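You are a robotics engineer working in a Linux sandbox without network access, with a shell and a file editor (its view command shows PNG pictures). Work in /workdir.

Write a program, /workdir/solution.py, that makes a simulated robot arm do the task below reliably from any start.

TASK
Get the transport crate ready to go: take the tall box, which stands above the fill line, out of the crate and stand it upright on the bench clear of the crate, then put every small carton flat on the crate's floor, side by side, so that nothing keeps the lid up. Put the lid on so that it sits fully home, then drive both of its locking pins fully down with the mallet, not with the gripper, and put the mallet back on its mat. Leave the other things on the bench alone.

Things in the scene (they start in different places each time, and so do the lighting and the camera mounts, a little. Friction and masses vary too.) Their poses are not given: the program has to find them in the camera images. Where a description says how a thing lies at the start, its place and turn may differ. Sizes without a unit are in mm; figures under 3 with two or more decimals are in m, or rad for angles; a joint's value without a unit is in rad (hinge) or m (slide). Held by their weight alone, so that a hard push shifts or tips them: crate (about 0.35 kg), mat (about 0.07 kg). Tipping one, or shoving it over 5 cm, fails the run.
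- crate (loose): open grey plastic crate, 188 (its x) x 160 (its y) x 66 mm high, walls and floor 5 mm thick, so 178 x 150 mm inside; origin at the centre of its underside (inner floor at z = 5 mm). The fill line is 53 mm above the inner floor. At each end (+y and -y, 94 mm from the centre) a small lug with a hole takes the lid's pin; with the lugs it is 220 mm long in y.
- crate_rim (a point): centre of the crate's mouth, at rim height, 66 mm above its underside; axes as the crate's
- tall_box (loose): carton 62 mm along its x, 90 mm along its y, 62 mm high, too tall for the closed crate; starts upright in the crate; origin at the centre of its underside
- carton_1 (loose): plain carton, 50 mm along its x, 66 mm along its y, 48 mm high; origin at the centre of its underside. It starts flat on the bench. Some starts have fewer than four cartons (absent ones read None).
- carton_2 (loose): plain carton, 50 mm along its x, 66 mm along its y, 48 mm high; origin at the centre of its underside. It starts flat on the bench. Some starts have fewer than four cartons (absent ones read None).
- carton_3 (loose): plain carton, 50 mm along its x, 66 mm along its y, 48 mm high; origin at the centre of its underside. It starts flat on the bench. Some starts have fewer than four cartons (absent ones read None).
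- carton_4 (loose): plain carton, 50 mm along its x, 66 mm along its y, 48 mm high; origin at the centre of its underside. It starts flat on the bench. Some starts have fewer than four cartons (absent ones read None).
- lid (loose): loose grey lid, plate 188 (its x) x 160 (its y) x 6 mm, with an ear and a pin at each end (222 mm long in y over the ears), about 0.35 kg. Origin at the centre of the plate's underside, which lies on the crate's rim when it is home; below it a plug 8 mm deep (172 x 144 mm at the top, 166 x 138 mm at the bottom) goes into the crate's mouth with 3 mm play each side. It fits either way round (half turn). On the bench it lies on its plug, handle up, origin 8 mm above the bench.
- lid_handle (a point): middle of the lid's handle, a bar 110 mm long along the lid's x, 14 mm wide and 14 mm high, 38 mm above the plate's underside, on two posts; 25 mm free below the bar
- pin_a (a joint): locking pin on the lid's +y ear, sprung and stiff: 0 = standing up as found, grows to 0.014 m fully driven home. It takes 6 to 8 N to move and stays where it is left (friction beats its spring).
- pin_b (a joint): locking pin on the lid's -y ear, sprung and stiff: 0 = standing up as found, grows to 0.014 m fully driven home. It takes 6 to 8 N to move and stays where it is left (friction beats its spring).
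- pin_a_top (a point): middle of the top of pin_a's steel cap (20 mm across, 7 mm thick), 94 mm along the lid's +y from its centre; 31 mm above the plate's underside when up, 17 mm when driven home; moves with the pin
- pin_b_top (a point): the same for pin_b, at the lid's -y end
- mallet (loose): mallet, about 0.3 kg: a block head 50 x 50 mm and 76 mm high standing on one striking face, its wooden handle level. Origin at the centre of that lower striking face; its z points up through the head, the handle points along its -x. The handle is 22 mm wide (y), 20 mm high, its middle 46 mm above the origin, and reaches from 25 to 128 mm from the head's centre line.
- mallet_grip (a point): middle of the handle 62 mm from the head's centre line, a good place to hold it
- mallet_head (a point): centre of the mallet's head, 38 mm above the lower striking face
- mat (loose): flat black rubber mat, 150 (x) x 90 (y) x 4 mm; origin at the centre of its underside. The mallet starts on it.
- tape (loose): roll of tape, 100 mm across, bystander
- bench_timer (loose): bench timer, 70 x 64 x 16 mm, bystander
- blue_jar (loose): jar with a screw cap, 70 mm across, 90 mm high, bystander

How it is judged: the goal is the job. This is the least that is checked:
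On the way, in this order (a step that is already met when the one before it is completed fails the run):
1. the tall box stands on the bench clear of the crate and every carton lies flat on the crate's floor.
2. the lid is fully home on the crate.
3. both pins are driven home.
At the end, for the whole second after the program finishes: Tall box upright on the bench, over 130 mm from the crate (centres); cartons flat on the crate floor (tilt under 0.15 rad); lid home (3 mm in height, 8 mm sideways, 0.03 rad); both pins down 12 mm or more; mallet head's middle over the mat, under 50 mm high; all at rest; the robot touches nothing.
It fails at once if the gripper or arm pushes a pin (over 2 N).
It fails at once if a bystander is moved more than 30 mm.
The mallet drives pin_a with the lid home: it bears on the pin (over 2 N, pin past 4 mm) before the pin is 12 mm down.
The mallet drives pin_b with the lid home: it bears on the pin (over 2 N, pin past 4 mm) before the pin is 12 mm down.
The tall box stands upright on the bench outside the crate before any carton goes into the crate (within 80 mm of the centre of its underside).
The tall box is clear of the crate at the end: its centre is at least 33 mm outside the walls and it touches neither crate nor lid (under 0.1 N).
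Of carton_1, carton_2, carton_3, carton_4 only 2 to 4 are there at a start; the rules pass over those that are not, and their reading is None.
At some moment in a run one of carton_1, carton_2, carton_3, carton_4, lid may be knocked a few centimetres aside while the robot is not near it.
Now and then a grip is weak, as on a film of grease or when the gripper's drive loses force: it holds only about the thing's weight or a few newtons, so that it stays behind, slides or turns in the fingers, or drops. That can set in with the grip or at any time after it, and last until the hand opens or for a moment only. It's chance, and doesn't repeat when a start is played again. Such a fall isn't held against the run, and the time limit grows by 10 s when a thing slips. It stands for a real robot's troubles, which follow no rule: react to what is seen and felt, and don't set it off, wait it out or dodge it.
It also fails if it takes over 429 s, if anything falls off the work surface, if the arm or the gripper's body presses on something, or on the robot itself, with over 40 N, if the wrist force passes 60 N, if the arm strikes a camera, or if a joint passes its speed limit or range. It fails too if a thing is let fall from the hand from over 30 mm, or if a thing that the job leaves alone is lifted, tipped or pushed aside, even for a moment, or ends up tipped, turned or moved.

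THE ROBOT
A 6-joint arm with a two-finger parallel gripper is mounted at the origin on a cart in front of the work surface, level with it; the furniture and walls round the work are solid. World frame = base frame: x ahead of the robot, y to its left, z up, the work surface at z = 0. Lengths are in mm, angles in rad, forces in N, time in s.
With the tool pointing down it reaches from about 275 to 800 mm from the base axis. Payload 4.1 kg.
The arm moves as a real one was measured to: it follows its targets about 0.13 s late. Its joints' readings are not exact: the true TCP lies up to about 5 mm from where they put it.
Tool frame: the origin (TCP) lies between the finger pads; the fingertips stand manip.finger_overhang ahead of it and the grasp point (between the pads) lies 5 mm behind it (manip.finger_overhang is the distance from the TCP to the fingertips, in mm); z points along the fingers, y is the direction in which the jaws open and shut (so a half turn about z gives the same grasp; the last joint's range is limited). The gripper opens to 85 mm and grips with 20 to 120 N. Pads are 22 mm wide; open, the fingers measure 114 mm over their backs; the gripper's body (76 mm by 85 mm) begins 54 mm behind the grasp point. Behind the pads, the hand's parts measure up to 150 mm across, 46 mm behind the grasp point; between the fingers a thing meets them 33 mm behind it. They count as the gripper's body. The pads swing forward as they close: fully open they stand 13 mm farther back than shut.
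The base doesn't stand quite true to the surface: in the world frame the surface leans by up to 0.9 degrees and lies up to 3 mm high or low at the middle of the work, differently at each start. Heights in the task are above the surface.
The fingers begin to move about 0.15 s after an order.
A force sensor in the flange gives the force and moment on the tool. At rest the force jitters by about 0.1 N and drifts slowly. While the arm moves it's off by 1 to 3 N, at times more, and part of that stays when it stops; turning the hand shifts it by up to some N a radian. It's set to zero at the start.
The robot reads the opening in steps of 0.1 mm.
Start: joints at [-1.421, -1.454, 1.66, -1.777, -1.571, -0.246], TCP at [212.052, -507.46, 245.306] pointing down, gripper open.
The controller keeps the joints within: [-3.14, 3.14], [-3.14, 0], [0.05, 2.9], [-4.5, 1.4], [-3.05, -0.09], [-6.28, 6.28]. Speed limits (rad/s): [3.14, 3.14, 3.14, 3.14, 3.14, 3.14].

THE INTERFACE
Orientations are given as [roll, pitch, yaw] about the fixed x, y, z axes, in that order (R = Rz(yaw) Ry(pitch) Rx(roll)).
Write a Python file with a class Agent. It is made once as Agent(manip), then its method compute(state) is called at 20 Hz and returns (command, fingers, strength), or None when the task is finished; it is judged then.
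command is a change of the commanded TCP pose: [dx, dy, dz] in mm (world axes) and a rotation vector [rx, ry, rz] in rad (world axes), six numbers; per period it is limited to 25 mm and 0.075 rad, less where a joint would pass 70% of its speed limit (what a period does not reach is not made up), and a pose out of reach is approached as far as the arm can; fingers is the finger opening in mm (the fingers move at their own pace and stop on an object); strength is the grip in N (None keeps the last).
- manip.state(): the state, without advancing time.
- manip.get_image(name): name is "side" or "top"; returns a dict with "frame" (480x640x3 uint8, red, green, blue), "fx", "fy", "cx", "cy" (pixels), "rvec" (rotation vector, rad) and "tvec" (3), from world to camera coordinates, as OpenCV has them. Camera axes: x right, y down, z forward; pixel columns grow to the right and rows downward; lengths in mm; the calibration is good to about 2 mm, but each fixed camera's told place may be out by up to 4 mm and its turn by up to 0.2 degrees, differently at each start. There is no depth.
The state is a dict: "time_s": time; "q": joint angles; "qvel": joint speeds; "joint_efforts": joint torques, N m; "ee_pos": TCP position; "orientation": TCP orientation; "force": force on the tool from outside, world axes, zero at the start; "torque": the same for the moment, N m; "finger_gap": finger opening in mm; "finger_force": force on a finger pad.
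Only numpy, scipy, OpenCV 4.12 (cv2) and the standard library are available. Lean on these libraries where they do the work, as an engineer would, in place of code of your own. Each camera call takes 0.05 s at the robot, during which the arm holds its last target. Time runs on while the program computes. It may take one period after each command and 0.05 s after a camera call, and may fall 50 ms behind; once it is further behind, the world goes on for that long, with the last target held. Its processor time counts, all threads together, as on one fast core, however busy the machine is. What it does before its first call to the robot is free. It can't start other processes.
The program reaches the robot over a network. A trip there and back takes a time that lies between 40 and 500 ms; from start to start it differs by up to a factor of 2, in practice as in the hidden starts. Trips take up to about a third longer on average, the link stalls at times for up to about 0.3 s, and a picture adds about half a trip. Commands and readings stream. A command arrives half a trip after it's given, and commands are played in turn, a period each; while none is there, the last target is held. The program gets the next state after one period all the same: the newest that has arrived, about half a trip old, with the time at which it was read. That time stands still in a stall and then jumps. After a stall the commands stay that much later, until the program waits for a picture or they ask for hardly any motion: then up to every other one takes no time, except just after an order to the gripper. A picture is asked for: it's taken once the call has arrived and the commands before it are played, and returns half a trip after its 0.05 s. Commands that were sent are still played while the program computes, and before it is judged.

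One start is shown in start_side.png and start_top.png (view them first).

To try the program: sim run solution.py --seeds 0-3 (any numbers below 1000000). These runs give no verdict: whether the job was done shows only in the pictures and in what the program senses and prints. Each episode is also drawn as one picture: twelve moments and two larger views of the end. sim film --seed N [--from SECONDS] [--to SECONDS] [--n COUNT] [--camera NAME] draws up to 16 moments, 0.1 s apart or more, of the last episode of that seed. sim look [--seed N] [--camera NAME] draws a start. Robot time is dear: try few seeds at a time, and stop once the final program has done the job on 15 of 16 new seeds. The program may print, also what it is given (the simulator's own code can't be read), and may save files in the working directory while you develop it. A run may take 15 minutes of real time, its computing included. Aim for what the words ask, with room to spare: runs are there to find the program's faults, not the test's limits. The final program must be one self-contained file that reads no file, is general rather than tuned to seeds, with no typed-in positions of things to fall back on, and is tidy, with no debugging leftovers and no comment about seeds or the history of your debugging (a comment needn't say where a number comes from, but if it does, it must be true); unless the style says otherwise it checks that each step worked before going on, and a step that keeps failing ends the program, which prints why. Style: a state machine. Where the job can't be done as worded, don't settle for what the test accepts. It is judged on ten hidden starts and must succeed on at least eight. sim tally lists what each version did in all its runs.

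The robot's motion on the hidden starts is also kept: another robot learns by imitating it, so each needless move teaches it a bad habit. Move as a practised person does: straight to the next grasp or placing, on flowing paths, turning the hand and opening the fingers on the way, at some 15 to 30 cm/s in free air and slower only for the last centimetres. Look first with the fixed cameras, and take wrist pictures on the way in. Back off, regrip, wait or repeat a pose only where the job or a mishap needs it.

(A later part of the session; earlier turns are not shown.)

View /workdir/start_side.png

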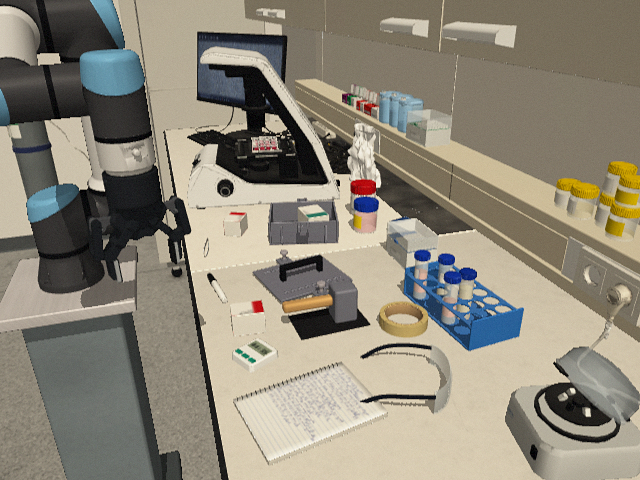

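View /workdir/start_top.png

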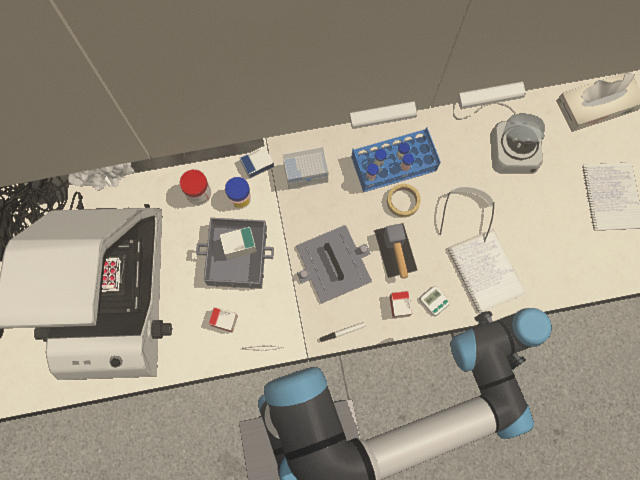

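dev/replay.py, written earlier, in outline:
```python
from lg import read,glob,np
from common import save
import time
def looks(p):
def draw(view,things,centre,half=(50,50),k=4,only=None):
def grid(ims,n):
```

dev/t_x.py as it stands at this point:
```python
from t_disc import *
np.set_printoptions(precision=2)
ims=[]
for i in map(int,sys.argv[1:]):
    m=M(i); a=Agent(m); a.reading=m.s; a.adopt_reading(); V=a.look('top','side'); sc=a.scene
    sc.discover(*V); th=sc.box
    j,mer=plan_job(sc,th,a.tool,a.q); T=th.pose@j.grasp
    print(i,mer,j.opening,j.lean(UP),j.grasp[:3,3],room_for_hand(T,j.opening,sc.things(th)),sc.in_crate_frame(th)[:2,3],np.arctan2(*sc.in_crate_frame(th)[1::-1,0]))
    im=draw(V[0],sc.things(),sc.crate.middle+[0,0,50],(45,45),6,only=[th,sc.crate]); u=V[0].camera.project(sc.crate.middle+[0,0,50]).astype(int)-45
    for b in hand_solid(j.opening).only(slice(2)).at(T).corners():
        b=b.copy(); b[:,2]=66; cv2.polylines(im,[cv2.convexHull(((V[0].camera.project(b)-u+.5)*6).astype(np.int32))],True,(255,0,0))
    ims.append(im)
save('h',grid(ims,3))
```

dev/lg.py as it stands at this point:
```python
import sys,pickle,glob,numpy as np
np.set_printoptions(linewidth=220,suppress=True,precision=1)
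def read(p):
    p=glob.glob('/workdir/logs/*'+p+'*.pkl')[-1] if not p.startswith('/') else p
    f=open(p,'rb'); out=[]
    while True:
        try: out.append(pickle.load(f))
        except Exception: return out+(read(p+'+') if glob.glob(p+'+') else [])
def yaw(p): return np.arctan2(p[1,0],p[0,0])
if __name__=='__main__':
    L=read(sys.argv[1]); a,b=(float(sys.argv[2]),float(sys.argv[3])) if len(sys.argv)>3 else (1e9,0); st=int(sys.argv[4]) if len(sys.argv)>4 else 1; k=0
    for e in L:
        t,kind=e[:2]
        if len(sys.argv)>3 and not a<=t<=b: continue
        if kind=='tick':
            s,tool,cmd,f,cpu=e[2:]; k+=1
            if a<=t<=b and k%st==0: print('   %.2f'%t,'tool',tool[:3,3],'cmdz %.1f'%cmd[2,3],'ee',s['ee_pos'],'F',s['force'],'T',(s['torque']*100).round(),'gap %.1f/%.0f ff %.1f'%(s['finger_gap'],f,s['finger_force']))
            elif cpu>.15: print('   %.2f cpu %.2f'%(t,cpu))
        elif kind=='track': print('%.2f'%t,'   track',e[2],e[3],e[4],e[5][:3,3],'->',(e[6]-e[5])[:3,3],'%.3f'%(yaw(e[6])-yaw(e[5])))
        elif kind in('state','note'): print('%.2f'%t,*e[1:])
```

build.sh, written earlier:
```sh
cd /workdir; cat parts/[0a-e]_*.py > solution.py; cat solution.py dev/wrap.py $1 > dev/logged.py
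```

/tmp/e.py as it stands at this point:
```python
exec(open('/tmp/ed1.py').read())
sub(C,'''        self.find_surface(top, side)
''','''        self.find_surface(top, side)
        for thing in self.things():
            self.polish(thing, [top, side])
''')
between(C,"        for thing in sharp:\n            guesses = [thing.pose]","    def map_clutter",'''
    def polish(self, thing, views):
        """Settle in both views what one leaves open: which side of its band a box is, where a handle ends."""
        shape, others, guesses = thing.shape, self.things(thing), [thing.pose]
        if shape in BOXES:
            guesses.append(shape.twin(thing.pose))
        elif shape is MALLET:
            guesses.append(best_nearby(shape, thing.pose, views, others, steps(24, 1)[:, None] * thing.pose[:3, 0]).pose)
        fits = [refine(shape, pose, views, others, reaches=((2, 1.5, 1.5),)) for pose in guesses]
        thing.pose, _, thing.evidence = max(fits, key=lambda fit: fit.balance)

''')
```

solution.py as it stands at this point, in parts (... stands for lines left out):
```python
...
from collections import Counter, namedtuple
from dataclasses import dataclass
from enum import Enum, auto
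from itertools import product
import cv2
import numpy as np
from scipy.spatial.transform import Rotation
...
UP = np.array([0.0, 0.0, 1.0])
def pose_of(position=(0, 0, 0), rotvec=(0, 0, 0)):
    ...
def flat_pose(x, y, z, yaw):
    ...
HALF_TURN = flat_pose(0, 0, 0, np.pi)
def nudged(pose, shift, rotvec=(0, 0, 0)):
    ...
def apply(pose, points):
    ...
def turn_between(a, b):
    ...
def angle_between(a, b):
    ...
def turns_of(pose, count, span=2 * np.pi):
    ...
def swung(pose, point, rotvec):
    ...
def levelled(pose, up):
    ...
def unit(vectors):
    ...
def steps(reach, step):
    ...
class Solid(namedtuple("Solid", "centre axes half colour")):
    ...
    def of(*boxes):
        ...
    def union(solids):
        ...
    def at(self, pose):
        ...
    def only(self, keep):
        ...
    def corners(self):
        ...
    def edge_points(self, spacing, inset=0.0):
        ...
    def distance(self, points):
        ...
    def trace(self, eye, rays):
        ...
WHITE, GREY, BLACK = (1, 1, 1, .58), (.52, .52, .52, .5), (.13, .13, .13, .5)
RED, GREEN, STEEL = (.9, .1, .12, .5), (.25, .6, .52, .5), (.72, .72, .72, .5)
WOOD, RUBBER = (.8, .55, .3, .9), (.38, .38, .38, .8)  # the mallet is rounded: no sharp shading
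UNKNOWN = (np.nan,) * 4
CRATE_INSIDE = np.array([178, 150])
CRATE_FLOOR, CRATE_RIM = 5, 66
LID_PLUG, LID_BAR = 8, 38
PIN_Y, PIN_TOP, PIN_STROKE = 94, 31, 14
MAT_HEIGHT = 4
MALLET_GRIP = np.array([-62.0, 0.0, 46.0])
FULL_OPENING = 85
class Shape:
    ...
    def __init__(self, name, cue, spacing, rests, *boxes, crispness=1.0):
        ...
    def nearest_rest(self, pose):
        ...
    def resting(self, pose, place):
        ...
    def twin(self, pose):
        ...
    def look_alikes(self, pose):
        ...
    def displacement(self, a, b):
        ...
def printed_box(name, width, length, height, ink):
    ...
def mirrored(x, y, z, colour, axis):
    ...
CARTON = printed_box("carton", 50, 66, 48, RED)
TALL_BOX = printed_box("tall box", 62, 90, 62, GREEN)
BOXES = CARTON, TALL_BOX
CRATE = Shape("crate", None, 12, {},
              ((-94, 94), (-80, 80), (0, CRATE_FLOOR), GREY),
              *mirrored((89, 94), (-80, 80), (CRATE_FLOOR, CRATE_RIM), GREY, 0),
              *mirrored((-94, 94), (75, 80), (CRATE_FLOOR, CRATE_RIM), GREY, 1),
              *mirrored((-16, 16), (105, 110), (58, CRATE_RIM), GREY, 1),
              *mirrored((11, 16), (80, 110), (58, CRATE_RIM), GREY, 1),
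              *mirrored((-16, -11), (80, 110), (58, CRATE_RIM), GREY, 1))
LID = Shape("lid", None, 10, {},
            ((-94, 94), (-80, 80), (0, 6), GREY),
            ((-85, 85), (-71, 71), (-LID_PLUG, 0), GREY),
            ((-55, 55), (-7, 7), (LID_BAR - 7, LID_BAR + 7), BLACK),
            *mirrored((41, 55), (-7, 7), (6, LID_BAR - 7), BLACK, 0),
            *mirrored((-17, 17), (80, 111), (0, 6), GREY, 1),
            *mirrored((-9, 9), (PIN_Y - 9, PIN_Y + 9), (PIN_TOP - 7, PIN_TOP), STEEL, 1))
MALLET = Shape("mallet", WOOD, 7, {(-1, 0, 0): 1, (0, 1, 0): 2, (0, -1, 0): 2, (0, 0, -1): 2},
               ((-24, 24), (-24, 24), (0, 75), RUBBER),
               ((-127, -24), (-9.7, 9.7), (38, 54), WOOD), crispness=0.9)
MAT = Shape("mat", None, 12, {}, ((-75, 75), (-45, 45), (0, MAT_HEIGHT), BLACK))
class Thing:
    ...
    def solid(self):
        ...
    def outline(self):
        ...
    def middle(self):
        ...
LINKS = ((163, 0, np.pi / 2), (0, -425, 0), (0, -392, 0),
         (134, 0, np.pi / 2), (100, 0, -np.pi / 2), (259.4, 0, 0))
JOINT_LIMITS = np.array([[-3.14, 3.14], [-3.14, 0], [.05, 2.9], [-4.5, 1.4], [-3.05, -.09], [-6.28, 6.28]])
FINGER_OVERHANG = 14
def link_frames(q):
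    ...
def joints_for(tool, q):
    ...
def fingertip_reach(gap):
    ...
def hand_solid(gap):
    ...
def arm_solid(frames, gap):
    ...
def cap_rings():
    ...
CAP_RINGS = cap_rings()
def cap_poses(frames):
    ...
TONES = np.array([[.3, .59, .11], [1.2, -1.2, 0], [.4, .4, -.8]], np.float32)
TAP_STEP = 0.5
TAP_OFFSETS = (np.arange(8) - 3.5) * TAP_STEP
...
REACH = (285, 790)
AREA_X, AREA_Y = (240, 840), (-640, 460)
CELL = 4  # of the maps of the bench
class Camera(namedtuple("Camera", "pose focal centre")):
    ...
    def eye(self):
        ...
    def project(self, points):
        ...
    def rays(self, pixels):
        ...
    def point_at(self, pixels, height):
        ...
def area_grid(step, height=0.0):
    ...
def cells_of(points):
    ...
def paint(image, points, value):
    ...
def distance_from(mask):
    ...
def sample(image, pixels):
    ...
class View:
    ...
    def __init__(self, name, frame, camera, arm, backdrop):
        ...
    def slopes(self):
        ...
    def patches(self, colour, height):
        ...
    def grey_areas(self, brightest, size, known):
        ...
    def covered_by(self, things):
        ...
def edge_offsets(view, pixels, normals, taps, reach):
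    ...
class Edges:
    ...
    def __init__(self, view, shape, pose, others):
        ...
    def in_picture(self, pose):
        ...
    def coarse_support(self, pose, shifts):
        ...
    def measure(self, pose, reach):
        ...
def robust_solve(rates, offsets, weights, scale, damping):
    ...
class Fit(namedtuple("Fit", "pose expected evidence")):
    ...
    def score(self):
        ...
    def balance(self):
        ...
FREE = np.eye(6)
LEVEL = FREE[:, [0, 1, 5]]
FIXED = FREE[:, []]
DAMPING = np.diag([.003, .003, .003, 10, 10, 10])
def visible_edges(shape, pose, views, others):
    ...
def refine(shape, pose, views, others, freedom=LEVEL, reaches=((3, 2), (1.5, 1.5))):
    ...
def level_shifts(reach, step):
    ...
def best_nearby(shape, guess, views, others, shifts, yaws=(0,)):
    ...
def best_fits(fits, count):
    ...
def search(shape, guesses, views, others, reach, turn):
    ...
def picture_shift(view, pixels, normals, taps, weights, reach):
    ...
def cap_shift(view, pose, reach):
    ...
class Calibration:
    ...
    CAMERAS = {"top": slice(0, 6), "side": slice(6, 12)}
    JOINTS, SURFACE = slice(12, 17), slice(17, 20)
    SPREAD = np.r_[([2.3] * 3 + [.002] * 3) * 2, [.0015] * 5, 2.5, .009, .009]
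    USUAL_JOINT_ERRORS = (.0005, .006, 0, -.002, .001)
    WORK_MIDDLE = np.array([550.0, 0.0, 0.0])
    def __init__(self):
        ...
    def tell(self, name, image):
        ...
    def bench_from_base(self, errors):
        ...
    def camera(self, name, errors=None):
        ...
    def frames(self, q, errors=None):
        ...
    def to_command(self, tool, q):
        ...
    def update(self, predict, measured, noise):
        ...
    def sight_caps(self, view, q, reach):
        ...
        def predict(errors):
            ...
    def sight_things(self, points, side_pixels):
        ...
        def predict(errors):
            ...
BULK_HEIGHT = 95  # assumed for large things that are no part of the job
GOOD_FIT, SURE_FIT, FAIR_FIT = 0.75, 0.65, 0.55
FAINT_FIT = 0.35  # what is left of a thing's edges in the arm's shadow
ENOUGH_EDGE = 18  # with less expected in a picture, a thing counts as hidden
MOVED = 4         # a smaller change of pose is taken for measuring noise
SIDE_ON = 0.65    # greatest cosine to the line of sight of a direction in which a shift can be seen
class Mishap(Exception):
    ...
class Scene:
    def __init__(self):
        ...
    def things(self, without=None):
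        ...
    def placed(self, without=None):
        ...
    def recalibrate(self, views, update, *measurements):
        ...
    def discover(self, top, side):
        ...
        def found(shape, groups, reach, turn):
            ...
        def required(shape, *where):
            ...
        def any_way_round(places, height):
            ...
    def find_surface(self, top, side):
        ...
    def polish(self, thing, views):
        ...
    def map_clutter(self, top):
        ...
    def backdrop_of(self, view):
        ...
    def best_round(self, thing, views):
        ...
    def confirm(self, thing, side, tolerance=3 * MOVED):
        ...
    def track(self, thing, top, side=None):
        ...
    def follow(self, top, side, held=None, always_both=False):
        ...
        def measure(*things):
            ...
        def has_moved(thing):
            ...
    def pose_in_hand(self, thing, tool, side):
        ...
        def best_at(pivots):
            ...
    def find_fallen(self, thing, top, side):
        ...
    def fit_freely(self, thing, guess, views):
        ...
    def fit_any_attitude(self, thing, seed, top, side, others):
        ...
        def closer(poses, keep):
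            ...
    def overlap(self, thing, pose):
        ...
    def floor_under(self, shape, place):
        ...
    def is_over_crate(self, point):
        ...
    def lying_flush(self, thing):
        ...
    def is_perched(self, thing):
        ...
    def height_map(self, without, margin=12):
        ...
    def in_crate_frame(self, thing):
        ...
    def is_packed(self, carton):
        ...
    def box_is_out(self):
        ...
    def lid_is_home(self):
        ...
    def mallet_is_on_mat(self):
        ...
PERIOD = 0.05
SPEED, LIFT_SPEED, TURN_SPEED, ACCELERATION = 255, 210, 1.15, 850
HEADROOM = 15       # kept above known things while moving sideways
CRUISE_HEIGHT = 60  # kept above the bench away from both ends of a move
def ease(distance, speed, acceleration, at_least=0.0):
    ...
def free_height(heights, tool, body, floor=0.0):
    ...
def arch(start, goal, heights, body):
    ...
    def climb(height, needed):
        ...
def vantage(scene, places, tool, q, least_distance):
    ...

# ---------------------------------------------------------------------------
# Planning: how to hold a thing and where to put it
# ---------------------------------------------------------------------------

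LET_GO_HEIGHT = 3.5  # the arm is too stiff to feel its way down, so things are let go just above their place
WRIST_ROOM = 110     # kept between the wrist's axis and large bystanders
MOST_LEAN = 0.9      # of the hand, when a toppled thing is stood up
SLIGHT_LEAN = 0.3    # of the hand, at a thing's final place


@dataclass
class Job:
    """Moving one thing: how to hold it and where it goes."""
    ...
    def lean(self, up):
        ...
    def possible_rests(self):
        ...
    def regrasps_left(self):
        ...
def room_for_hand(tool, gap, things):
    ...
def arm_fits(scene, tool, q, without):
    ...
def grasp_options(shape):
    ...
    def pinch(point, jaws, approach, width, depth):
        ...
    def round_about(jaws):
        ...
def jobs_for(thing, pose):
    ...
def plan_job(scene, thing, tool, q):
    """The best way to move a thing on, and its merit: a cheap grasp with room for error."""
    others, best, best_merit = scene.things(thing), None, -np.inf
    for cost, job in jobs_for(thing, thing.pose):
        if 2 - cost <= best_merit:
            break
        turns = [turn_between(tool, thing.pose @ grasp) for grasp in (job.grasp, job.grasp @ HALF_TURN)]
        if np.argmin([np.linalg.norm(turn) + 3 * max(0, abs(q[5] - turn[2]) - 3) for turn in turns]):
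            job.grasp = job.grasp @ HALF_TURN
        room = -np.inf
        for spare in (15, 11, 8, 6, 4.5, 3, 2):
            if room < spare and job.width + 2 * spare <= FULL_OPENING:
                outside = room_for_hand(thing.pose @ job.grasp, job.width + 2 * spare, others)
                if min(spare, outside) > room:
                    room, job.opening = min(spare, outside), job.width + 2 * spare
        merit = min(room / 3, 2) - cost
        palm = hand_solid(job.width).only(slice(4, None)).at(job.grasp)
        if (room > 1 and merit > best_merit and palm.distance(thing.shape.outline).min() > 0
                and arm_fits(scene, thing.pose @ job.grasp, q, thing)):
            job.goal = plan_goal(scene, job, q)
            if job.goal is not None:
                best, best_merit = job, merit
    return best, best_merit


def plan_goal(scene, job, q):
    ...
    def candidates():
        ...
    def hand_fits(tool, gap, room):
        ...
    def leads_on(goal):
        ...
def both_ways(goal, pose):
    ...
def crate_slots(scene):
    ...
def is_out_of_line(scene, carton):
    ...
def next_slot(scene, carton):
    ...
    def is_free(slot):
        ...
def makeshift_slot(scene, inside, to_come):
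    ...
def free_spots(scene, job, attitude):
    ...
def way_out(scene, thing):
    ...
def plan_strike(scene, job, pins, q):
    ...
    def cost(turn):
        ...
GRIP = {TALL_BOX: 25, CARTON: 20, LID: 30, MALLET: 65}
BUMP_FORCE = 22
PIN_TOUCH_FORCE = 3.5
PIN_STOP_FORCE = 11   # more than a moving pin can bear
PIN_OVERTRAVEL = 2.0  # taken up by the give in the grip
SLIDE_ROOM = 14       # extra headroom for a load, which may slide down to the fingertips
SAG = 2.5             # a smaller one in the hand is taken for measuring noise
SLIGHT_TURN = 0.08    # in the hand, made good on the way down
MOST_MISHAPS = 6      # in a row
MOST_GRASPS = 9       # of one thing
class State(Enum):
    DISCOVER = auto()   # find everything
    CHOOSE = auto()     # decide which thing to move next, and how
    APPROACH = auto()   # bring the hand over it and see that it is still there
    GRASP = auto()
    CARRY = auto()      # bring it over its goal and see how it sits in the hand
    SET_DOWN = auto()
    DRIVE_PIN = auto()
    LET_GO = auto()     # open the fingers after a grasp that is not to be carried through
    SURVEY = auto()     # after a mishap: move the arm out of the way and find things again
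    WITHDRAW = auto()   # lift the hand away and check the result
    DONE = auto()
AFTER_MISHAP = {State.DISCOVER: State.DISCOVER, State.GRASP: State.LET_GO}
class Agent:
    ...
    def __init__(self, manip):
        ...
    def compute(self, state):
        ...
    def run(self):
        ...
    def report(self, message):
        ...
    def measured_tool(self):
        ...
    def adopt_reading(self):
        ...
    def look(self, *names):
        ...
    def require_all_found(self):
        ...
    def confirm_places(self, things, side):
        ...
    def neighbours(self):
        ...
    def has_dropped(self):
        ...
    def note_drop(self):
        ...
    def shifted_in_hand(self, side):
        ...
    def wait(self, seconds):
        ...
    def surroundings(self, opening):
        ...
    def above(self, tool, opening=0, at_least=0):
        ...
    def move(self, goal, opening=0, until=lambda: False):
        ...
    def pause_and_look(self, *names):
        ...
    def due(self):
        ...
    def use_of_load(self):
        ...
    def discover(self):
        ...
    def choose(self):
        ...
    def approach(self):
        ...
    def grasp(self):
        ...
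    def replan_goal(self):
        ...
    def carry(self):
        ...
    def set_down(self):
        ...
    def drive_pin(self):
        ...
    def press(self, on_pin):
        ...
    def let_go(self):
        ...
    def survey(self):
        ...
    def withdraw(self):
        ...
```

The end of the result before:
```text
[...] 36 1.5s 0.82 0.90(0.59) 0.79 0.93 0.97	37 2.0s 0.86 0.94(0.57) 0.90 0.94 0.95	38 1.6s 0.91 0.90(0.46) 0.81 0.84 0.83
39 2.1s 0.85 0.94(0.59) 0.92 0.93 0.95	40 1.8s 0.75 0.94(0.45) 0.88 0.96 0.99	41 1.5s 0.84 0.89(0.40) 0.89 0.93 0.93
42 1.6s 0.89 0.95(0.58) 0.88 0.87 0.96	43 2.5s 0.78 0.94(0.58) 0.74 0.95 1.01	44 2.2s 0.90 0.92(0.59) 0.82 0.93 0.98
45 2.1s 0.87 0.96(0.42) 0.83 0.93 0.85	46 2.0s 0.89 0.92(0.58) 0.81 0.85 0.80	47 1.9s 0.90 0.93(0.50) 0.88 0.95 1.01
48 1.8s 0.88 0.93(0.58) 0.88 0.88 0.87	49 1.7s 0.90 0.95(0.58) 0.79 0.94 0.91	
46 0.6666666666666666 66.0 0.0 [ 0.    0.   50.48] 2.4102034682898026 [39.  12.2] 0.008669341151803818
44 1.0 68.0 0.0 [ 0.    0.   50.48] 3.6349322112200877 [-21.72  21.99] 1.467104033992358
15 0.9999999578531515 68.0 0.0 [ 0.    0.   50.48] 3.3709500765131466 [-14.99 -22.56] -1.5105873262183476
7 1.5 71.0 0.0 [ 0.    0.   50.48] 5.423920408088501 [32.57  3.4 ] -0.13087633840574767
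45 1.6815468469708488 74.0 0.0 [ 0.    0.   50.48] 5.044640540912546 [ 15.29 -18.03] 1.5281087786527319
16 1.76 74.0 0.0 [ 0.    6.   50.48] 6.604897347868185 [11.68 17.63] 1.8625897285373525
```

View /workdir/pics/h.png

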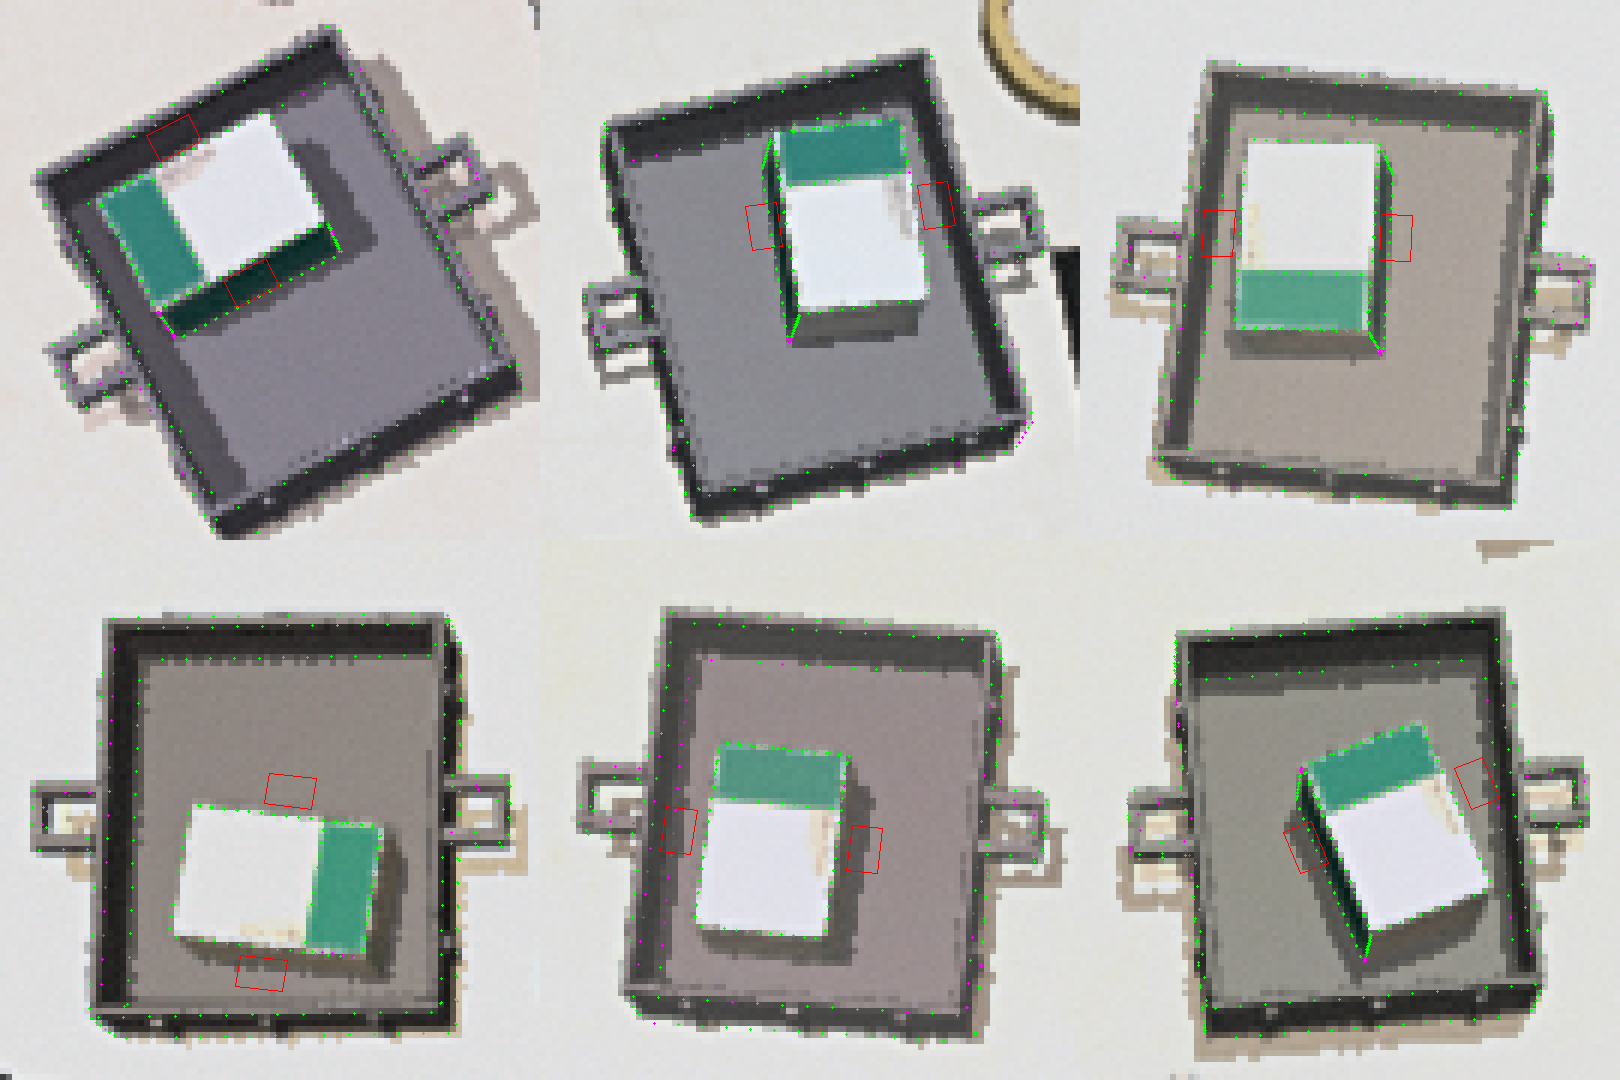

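```bash
cd /workdir/dev; export OMP_NUM_THREADS=1 OPENBLAS_NUM_THREADS=1; cat > t_x.py <<'E'
from replay import *
C=[]
for p in '675_243 675_611 675_184 676_51 864_92 391_384 391_134 391_650 659_400'.split():
    for t,st,V,things,job,cal,tool in looks(p):
        for v in V:
            if v.name=='side':
                d=tool[:3,3]-v.camera.eye; c=abs(unit(d[:2])@tool[:2,1])
                L=[e for e in read(p) if e[1]=='img' and abs(e[0]-t)<1.2 and e[2]=='side'] if c<.12 else None
                if L: C.append((np.linalg.norm(d),c,v,tool,L[-1][4]['finger_gap']))
C.sort(key=lambda c:c[0]); ims=[]
for d,c,v,tool,g in C[:6]:
    print(d,c,g); k=9; u=v.camera.project(apply(tool,(0,0,-15))).astype(int)-[48,36]
    im=cv2.resize(np.clip(v.rgb[u[1]:u[1]+72,u[0]:u[0]+96]**.6*235,0,255).astype(np.uint8),None,fx=k,fy=k,interpolation=cv2.INTER_CUBIC)
    for b in hand_solid(g).only(slice(4)).at(tool).corners():
        cv2.polylines(im,[cv2.convexHull(((v.camera.project(b)-u+.5)*k).astype(np.int32))],True,(255,0,0))
    ims.append(im)
save('h',grid(ims,2))
E
python t_x.py
```

View /workdir/pics/h.png

```text
1149.4368861291255 0.056324262672787756 71.955
1186.7411648308432 0.1172811113900243 49.569
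1252.2325510869255 0.10950755588386643 49.569
1459.1994767290198 0.034136703143822555 79.95
1503.9234859207982 0.01147132293017422 49.569
1506.5112298075937 0.06060924398072736 49.569
```

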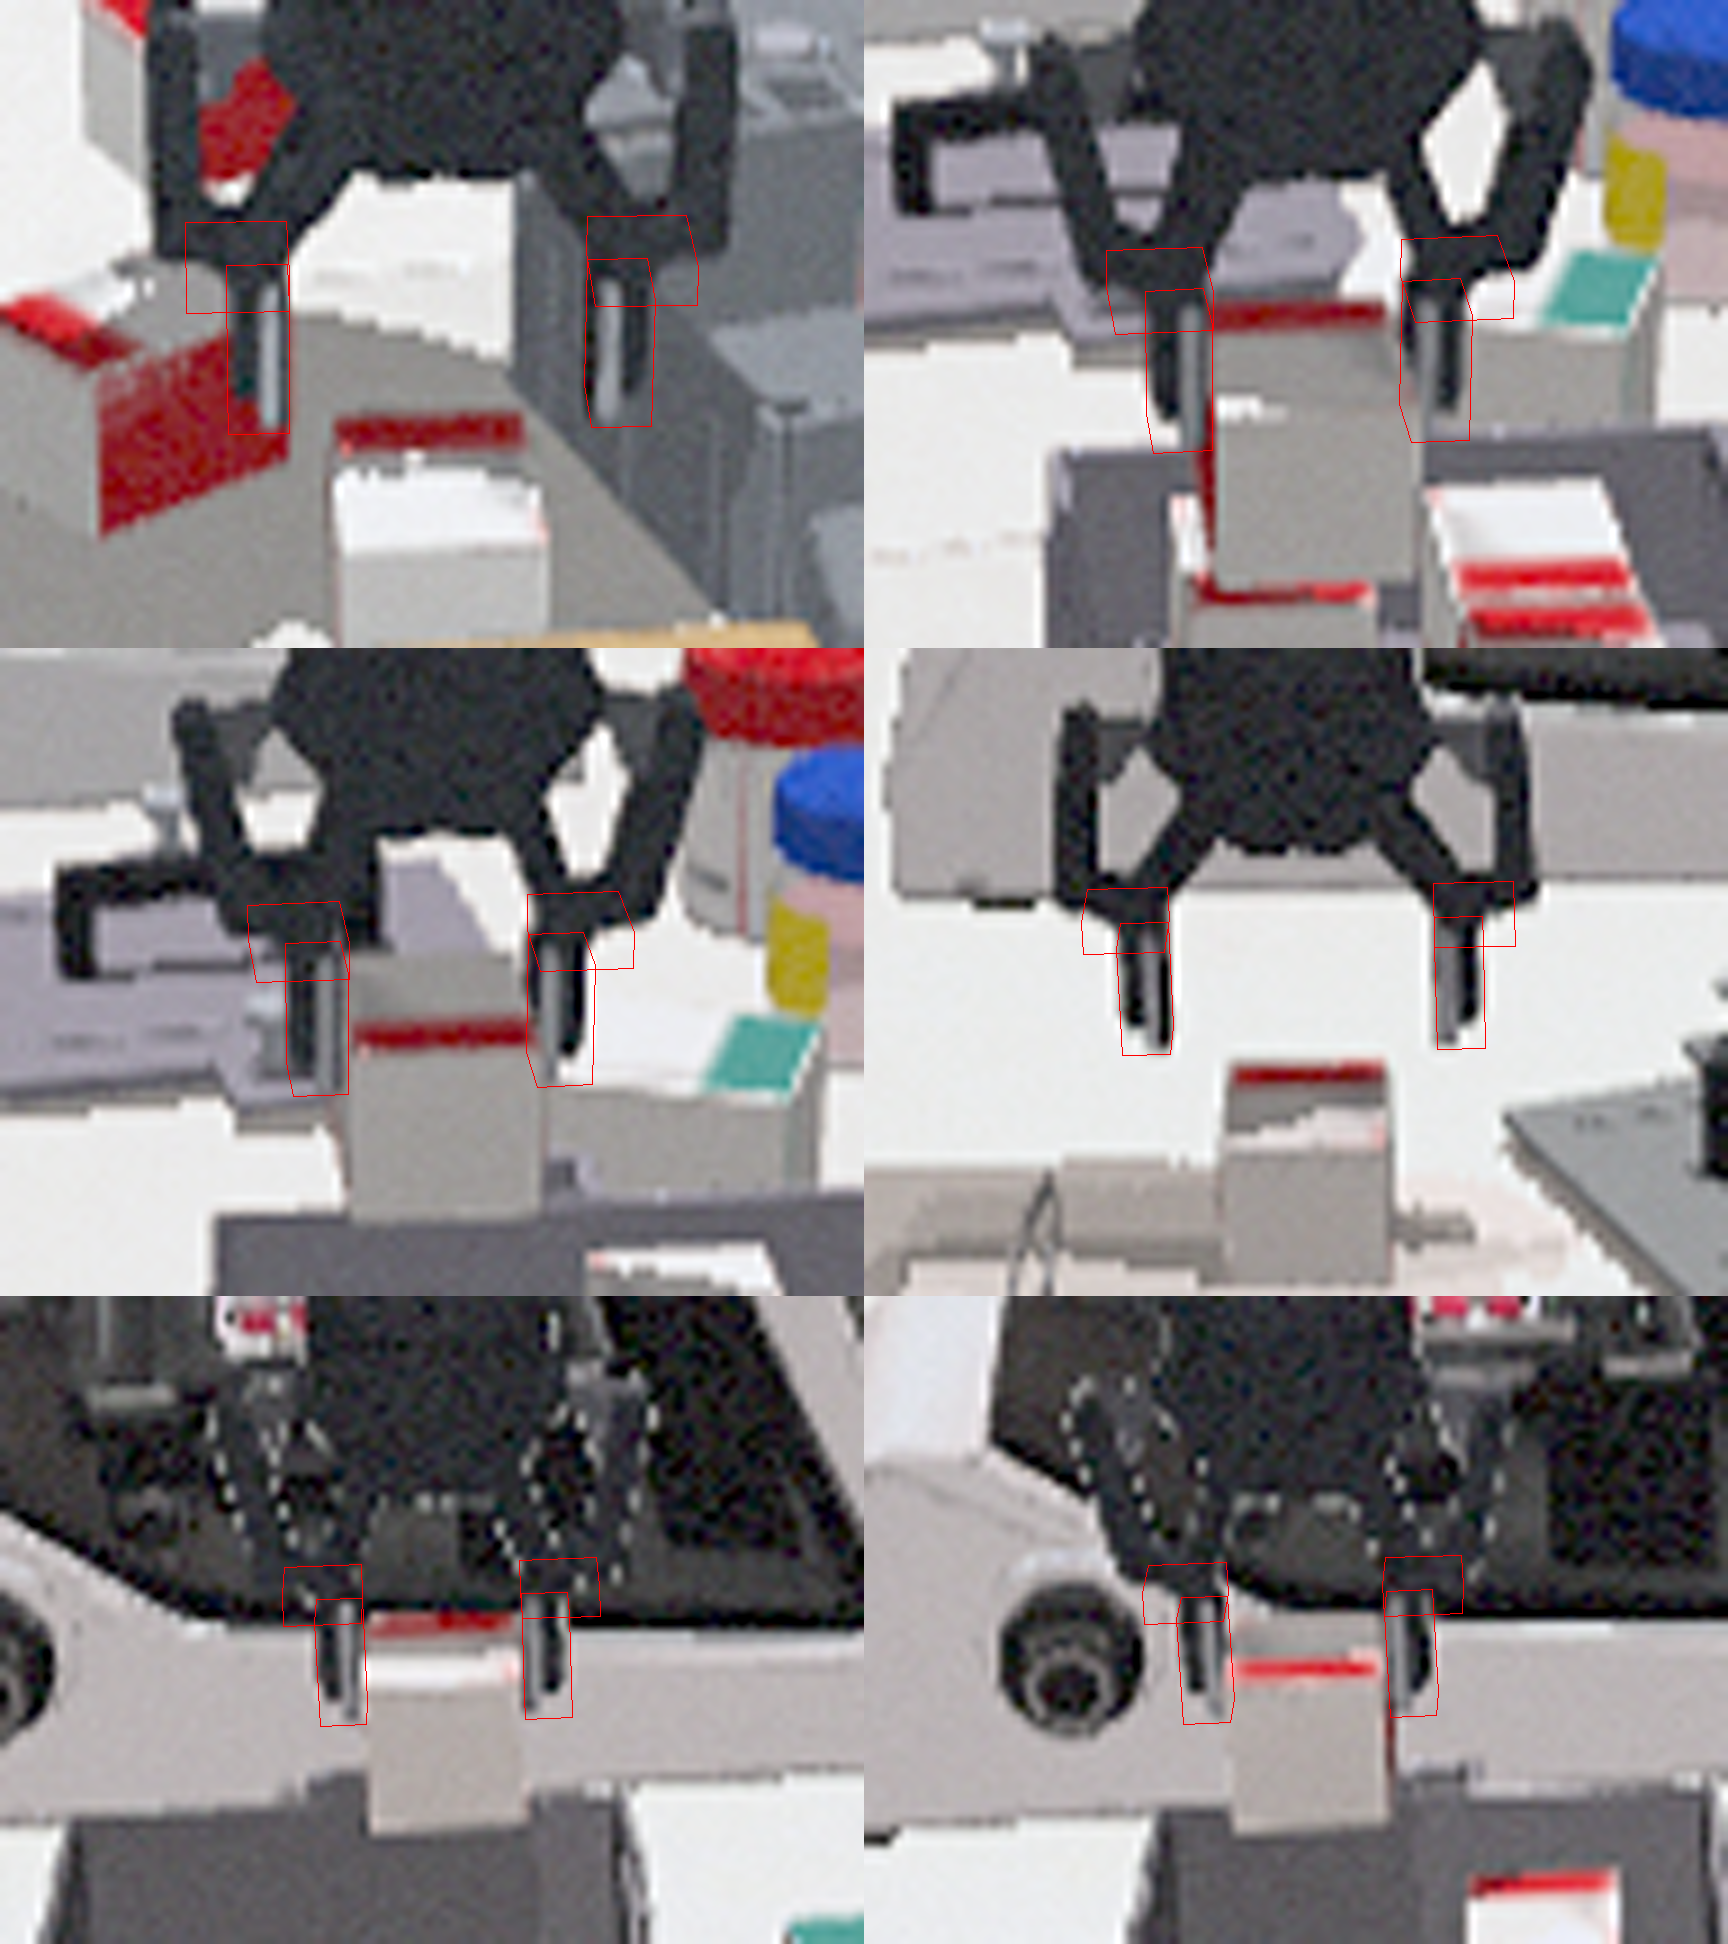

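```bash
cd /workdir; cat > /tmp/e.py <<'E'
exec(open('/tmp/ed1.py').read())
sub(D,"outside = room_for_hand(thing.pose @ job.grasp, job.width + 2 * spare, others)","outside = room_for_hand(thing.pose @ job.grasp, job.width + 2 * spare, others) + BEVEL")
sub(D,"for spare in (15, 11, 8, 6, 4.5, 3, 2):","for spare in (15, 11, 8, 6, 5, 4, 3, 2):")
sub(D,"MOST_LEAN = 0.9 ","BEVEL = 1.5          # the fingers' backs are bevelled at the tip, and need less room than the pads\nMOST_LEAN = 0.9 ")
E
python /tmp/e.py; sh build.sh; time sim run dev/logged.py --seeds 17,126,103,108
```

```bash
cd /workdir/dev; export OMP_NUM_THREADS=1 OPENBLAS_NUM_THREADS=1; python lg.py 675_243 | awk '$1>24 && $1<33' | cut -c1-170; python lg.py 675_611 | awk '$1>45' | grep -v "track.*'top'.* ok" | cut -c1-170
```

```text
seed 17: ran (74.39 s, 1.61 s of it while the program computed)
  peaks (forces smoothed over 0.04 s; joint_speed as a share of its limit): {'wrist_N': 13.5, 'joint_speed': 0.49}
  printed:
    log /workdir/logs/1799224466_978.pkl
    40.1 s, GRASP: the carton is not where it was
    72.9 s, the crate is packed, closed and locked, and the mallet is on its mat
seed 126: ran (57.74 s, 1.59 s of it while the program computed)
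  peaks (forces smoothed over 0.04 s; joint_speed as a share of its limit): {'wrist_N': 11.77, 'joint_speed': 0.47}
  printed:
    log /workdir/logs/1799224465_469.pkl
    56.3 s, the crate is packed, closed and locked, and the mallet is on its mat
seed 103: ran (90.61 s, 1.72 s of it while the program computed)
  peaks (forces smoothed over 0.04 s; joint_speed as a share of its limit): {'wrist_N': 12.32, 'joint_speed': 0.41}
  printed:
    log /workdir/logs/1799224466_596.pkl
    24.0 s, CARRY: the carton is not where it was
    89.1 s, the crate is packed, closed and locked, and the mallet is on its mat
seed 108: ran (92.95 s, 2.45 s of it while the program computed)
  peaks (forces smoothed over 0.04 s; joint_speed as a share of its limit): {'wrist_N': 15.12, 'joint_speed': 0.43}
  printed:
    log /workdir/logs/1799224465_752.pkl
    16.6 s, CARRY: the carton slipped out of the fingers
    53.4 s, CARRY: the carton is not where it was
    91.5 s, the crate is packed, closed and locked, and the mallet is on its mat
seed 17 drawn, picture: /workdir/pics/film_93_17.png
seed 103 drawn, picture: /workdir/pics/film_93_103.png
seed 108 drawn, picture: /workdir/pics/film_93_108.png
seed 126 drawn, picture: /workdir/pics/film_93_126.png
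4 run

real	3m49.543s
user	0m0.051s
sys	0m0.010s
```

```text
24.54 state choose carton
24.54 state approach lid
27.32    track CONFIRM lid [] LOST 0.05/78 0.05/78 0.67/80 0.33/81 [ 575.9 -199.2    8. ] -> [0. 0. 0.] 0.000
27.32 note APPROACH: the lid is not where it was
27.32 state survey lid
   27.32 cpu 0.38
29.91    track crate ['top', 'side'] ok 0.88/188 0.89/189 [592.7 153.5   0. ] -> [0. 0. 0.] 0.000
29.91    track tall box ['top', 'side'] ok 0.88/248 0.88/247 [ 383.2 -121.8    0. ] -> [ 0.  -0.3  0. ] -0.008
29.91    track CONFIRM mat [] ok 0.82/24 [ 449.3 -362.7   -0. ] -> [0. 0. 0.] 0.000
29.91    track mat ['top', 'side'] ok 0.82/24 [ 449.3 -362.7   -0. ] -> [0. 0. 0.] 0.000
29.91    track CONFIRM mallet [] ok 0.73/40 [ 486.4 -354.3    4. ] -> [0. 0. 0.] 0.000
29.91    track mallet ['top', 'side'] ok 0.73/40 [ 486.4 -354.3    4. ] -> [0. 0. 0.] 0.000
29.91    track carton ['top', 'side'] ok 0.97/140 0.97/147 [558.6 161.5   5. ] -> [-0.1  0.1  0. ] 0.007
29.91    track carton ['top', 'side'] ok 0.91/193 0.91/190 [626.1 143.1   5. ] -> [0. 0. 0.] 0.000
29.91    track lid ['top', 'side'] LOST 0.04/174 0.75/176 0.18/175 0.75/176 0.75/176 [ 575.8 -199.1    8. ] -> [0. 0. 0.] 0.000
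29.91 state choose lid
29.91 state approach lid
   29.91 cpu 2.63
46.28 state carry lid
47.28 note CARRY: the lid slipped out of the fingers
47.28 state survey lid
49.46    track CONFIRM carton [] ok 0.80/28 [ 599.6 -235.2    5. ] -> [0. 0. 0.] 0.000
49.46    track CONFIRM carton [] LOST 0.10/70 0.46/70 0.83/68 0.83/69 [ 667.7 -222.3    5. ] -> [0. 0. 0.] 0.000
49.46    track carton ['top', 'side'] LOST 0.10/70 0.46/70 0.83/68 0.83/69 [ 667.7 -222.3    5. ] -> [0. 0. 0.] 0.000
49.46    track CONFIRM carton [] LOST 0.60/62 0.64/62 0.77/56 0.75/55 [ 587.2 -163.4    5. ] -> [0. 0. 0.] 0.000
49.46    track carton ['top', 'side'] LOST 0.60/62 0.64/62 0.77/56 0.75/55 [ 587.2 -163.4    5. ] -> [0. 0. 0.] 0.000
49.46    track CONFIRM carton [] LOST 0.52/94 0.68/94 0.77/72 0.67/96 [ 655.8 -152.     5. ] -> [0. 0. 0.] 0.000
49.46    track carton ['top', 'side'] LOST 0.52/94 0.68/94 0.77/72 0.67/96 [ 655.8 -152.     5. ] -> [0. 0. 0.] 0.000
49.46 state survey lid
   49.46 cpu 1.13
52.74    track CONFIRM lid [] ok 0.72/74 [625.8  81.8   8. ] -> [0. 0. 0.] 0.000
52.74 state survey lid
   52.74 cpu 0.53
55.17 state survey lid
   55.17 cpu 0.41
56.54 state choose lid
56.54 state approach lid
   56.54 cpu 0.28
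58.32    track CONFIRM lid [] ok 0.69/71 [625.9  81.9   8. ] -> [0. 0. 0.] 0.000
58.32 state grasp lid
59.84 state carry lid
62.25    track INHAND lid [] 0.69/71 0.69/71 [ 628.7 -193.5  105. ] -> [0.5 0.1 0. ] 0.000
62.25 state set_down lid
63.25 state choose lid
63.25 state approach mallet
65.48    track CONFIRM mallet [] ok 0.52/28 0.57/28 0.57/28 0.43/27 [ 561.1 -377.2    4. ] -> [0. 0. 0.] 0.000
65.48 state grasp mallet
   65.48 cpu 0.16
67.09 state drive_pin mallet
69.14    track CONFIRM lid [] ok 0.63/54 0.62/54 0.62/51 0.25/52 [ 627.6 -193.9   66. ] -> [0. 0. 0.] 0.000
69.14    track INHAND mallet [] 0.71/27 0.91/28 [ 644.2 -286.4  141.7] -> [-3.1  0.3 -5. ] -0.000
69.14 note the mallet has shifted in the fingers
69.14 state drive_pin mallet
   69.14 cpu 0.31
70.30    track CONFIRM lid [] ok 0.63/51 0.60/51 0.59/49 0.24/51 [ 627.6 -193.8   66. ] -> [0. 0. 0.] 0.000
70.30    track INHAND mallet [] 0.92/28 0.92/28 [ 644.2 -286.4  138.9] -> [ 0.1 -0.  -0.1] 0.000
   70.30 cpu 0.21
73.19 state drive_pin mallet
75.42    track CONFIRM lid [] ok 0.77/64 [ 627.6 -193.9   66. ] -> [0. 0. 0.] 0.000
75.42    track INHAND mallet [] 0.95/34 0.97/34 [ 611.  -101.3  139. ] -> [ 0.8 -0.1  1.2] 0.000
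77.92 state carry mallet
80.48    track INHAND mallet [] 0.78/21 0.79/20 [ 560.6 -377.2   71.7] -> [-1.   0.1  0.7] 0.000
80.48 state set_down mallet
81.73 state choose mallet
81.73 state withdraw mallet
83.83    track CONFIRM mallet [] ok 0.54/30 0.57/30 0.59/30 0.41/29 [ 560.6 -377.1    4. ] -> [0. 0. 0.] 0.000
83.83 note the crate is packed, closed and locked, and the mallet is on its mat
   83.83 cpu 0.24
```

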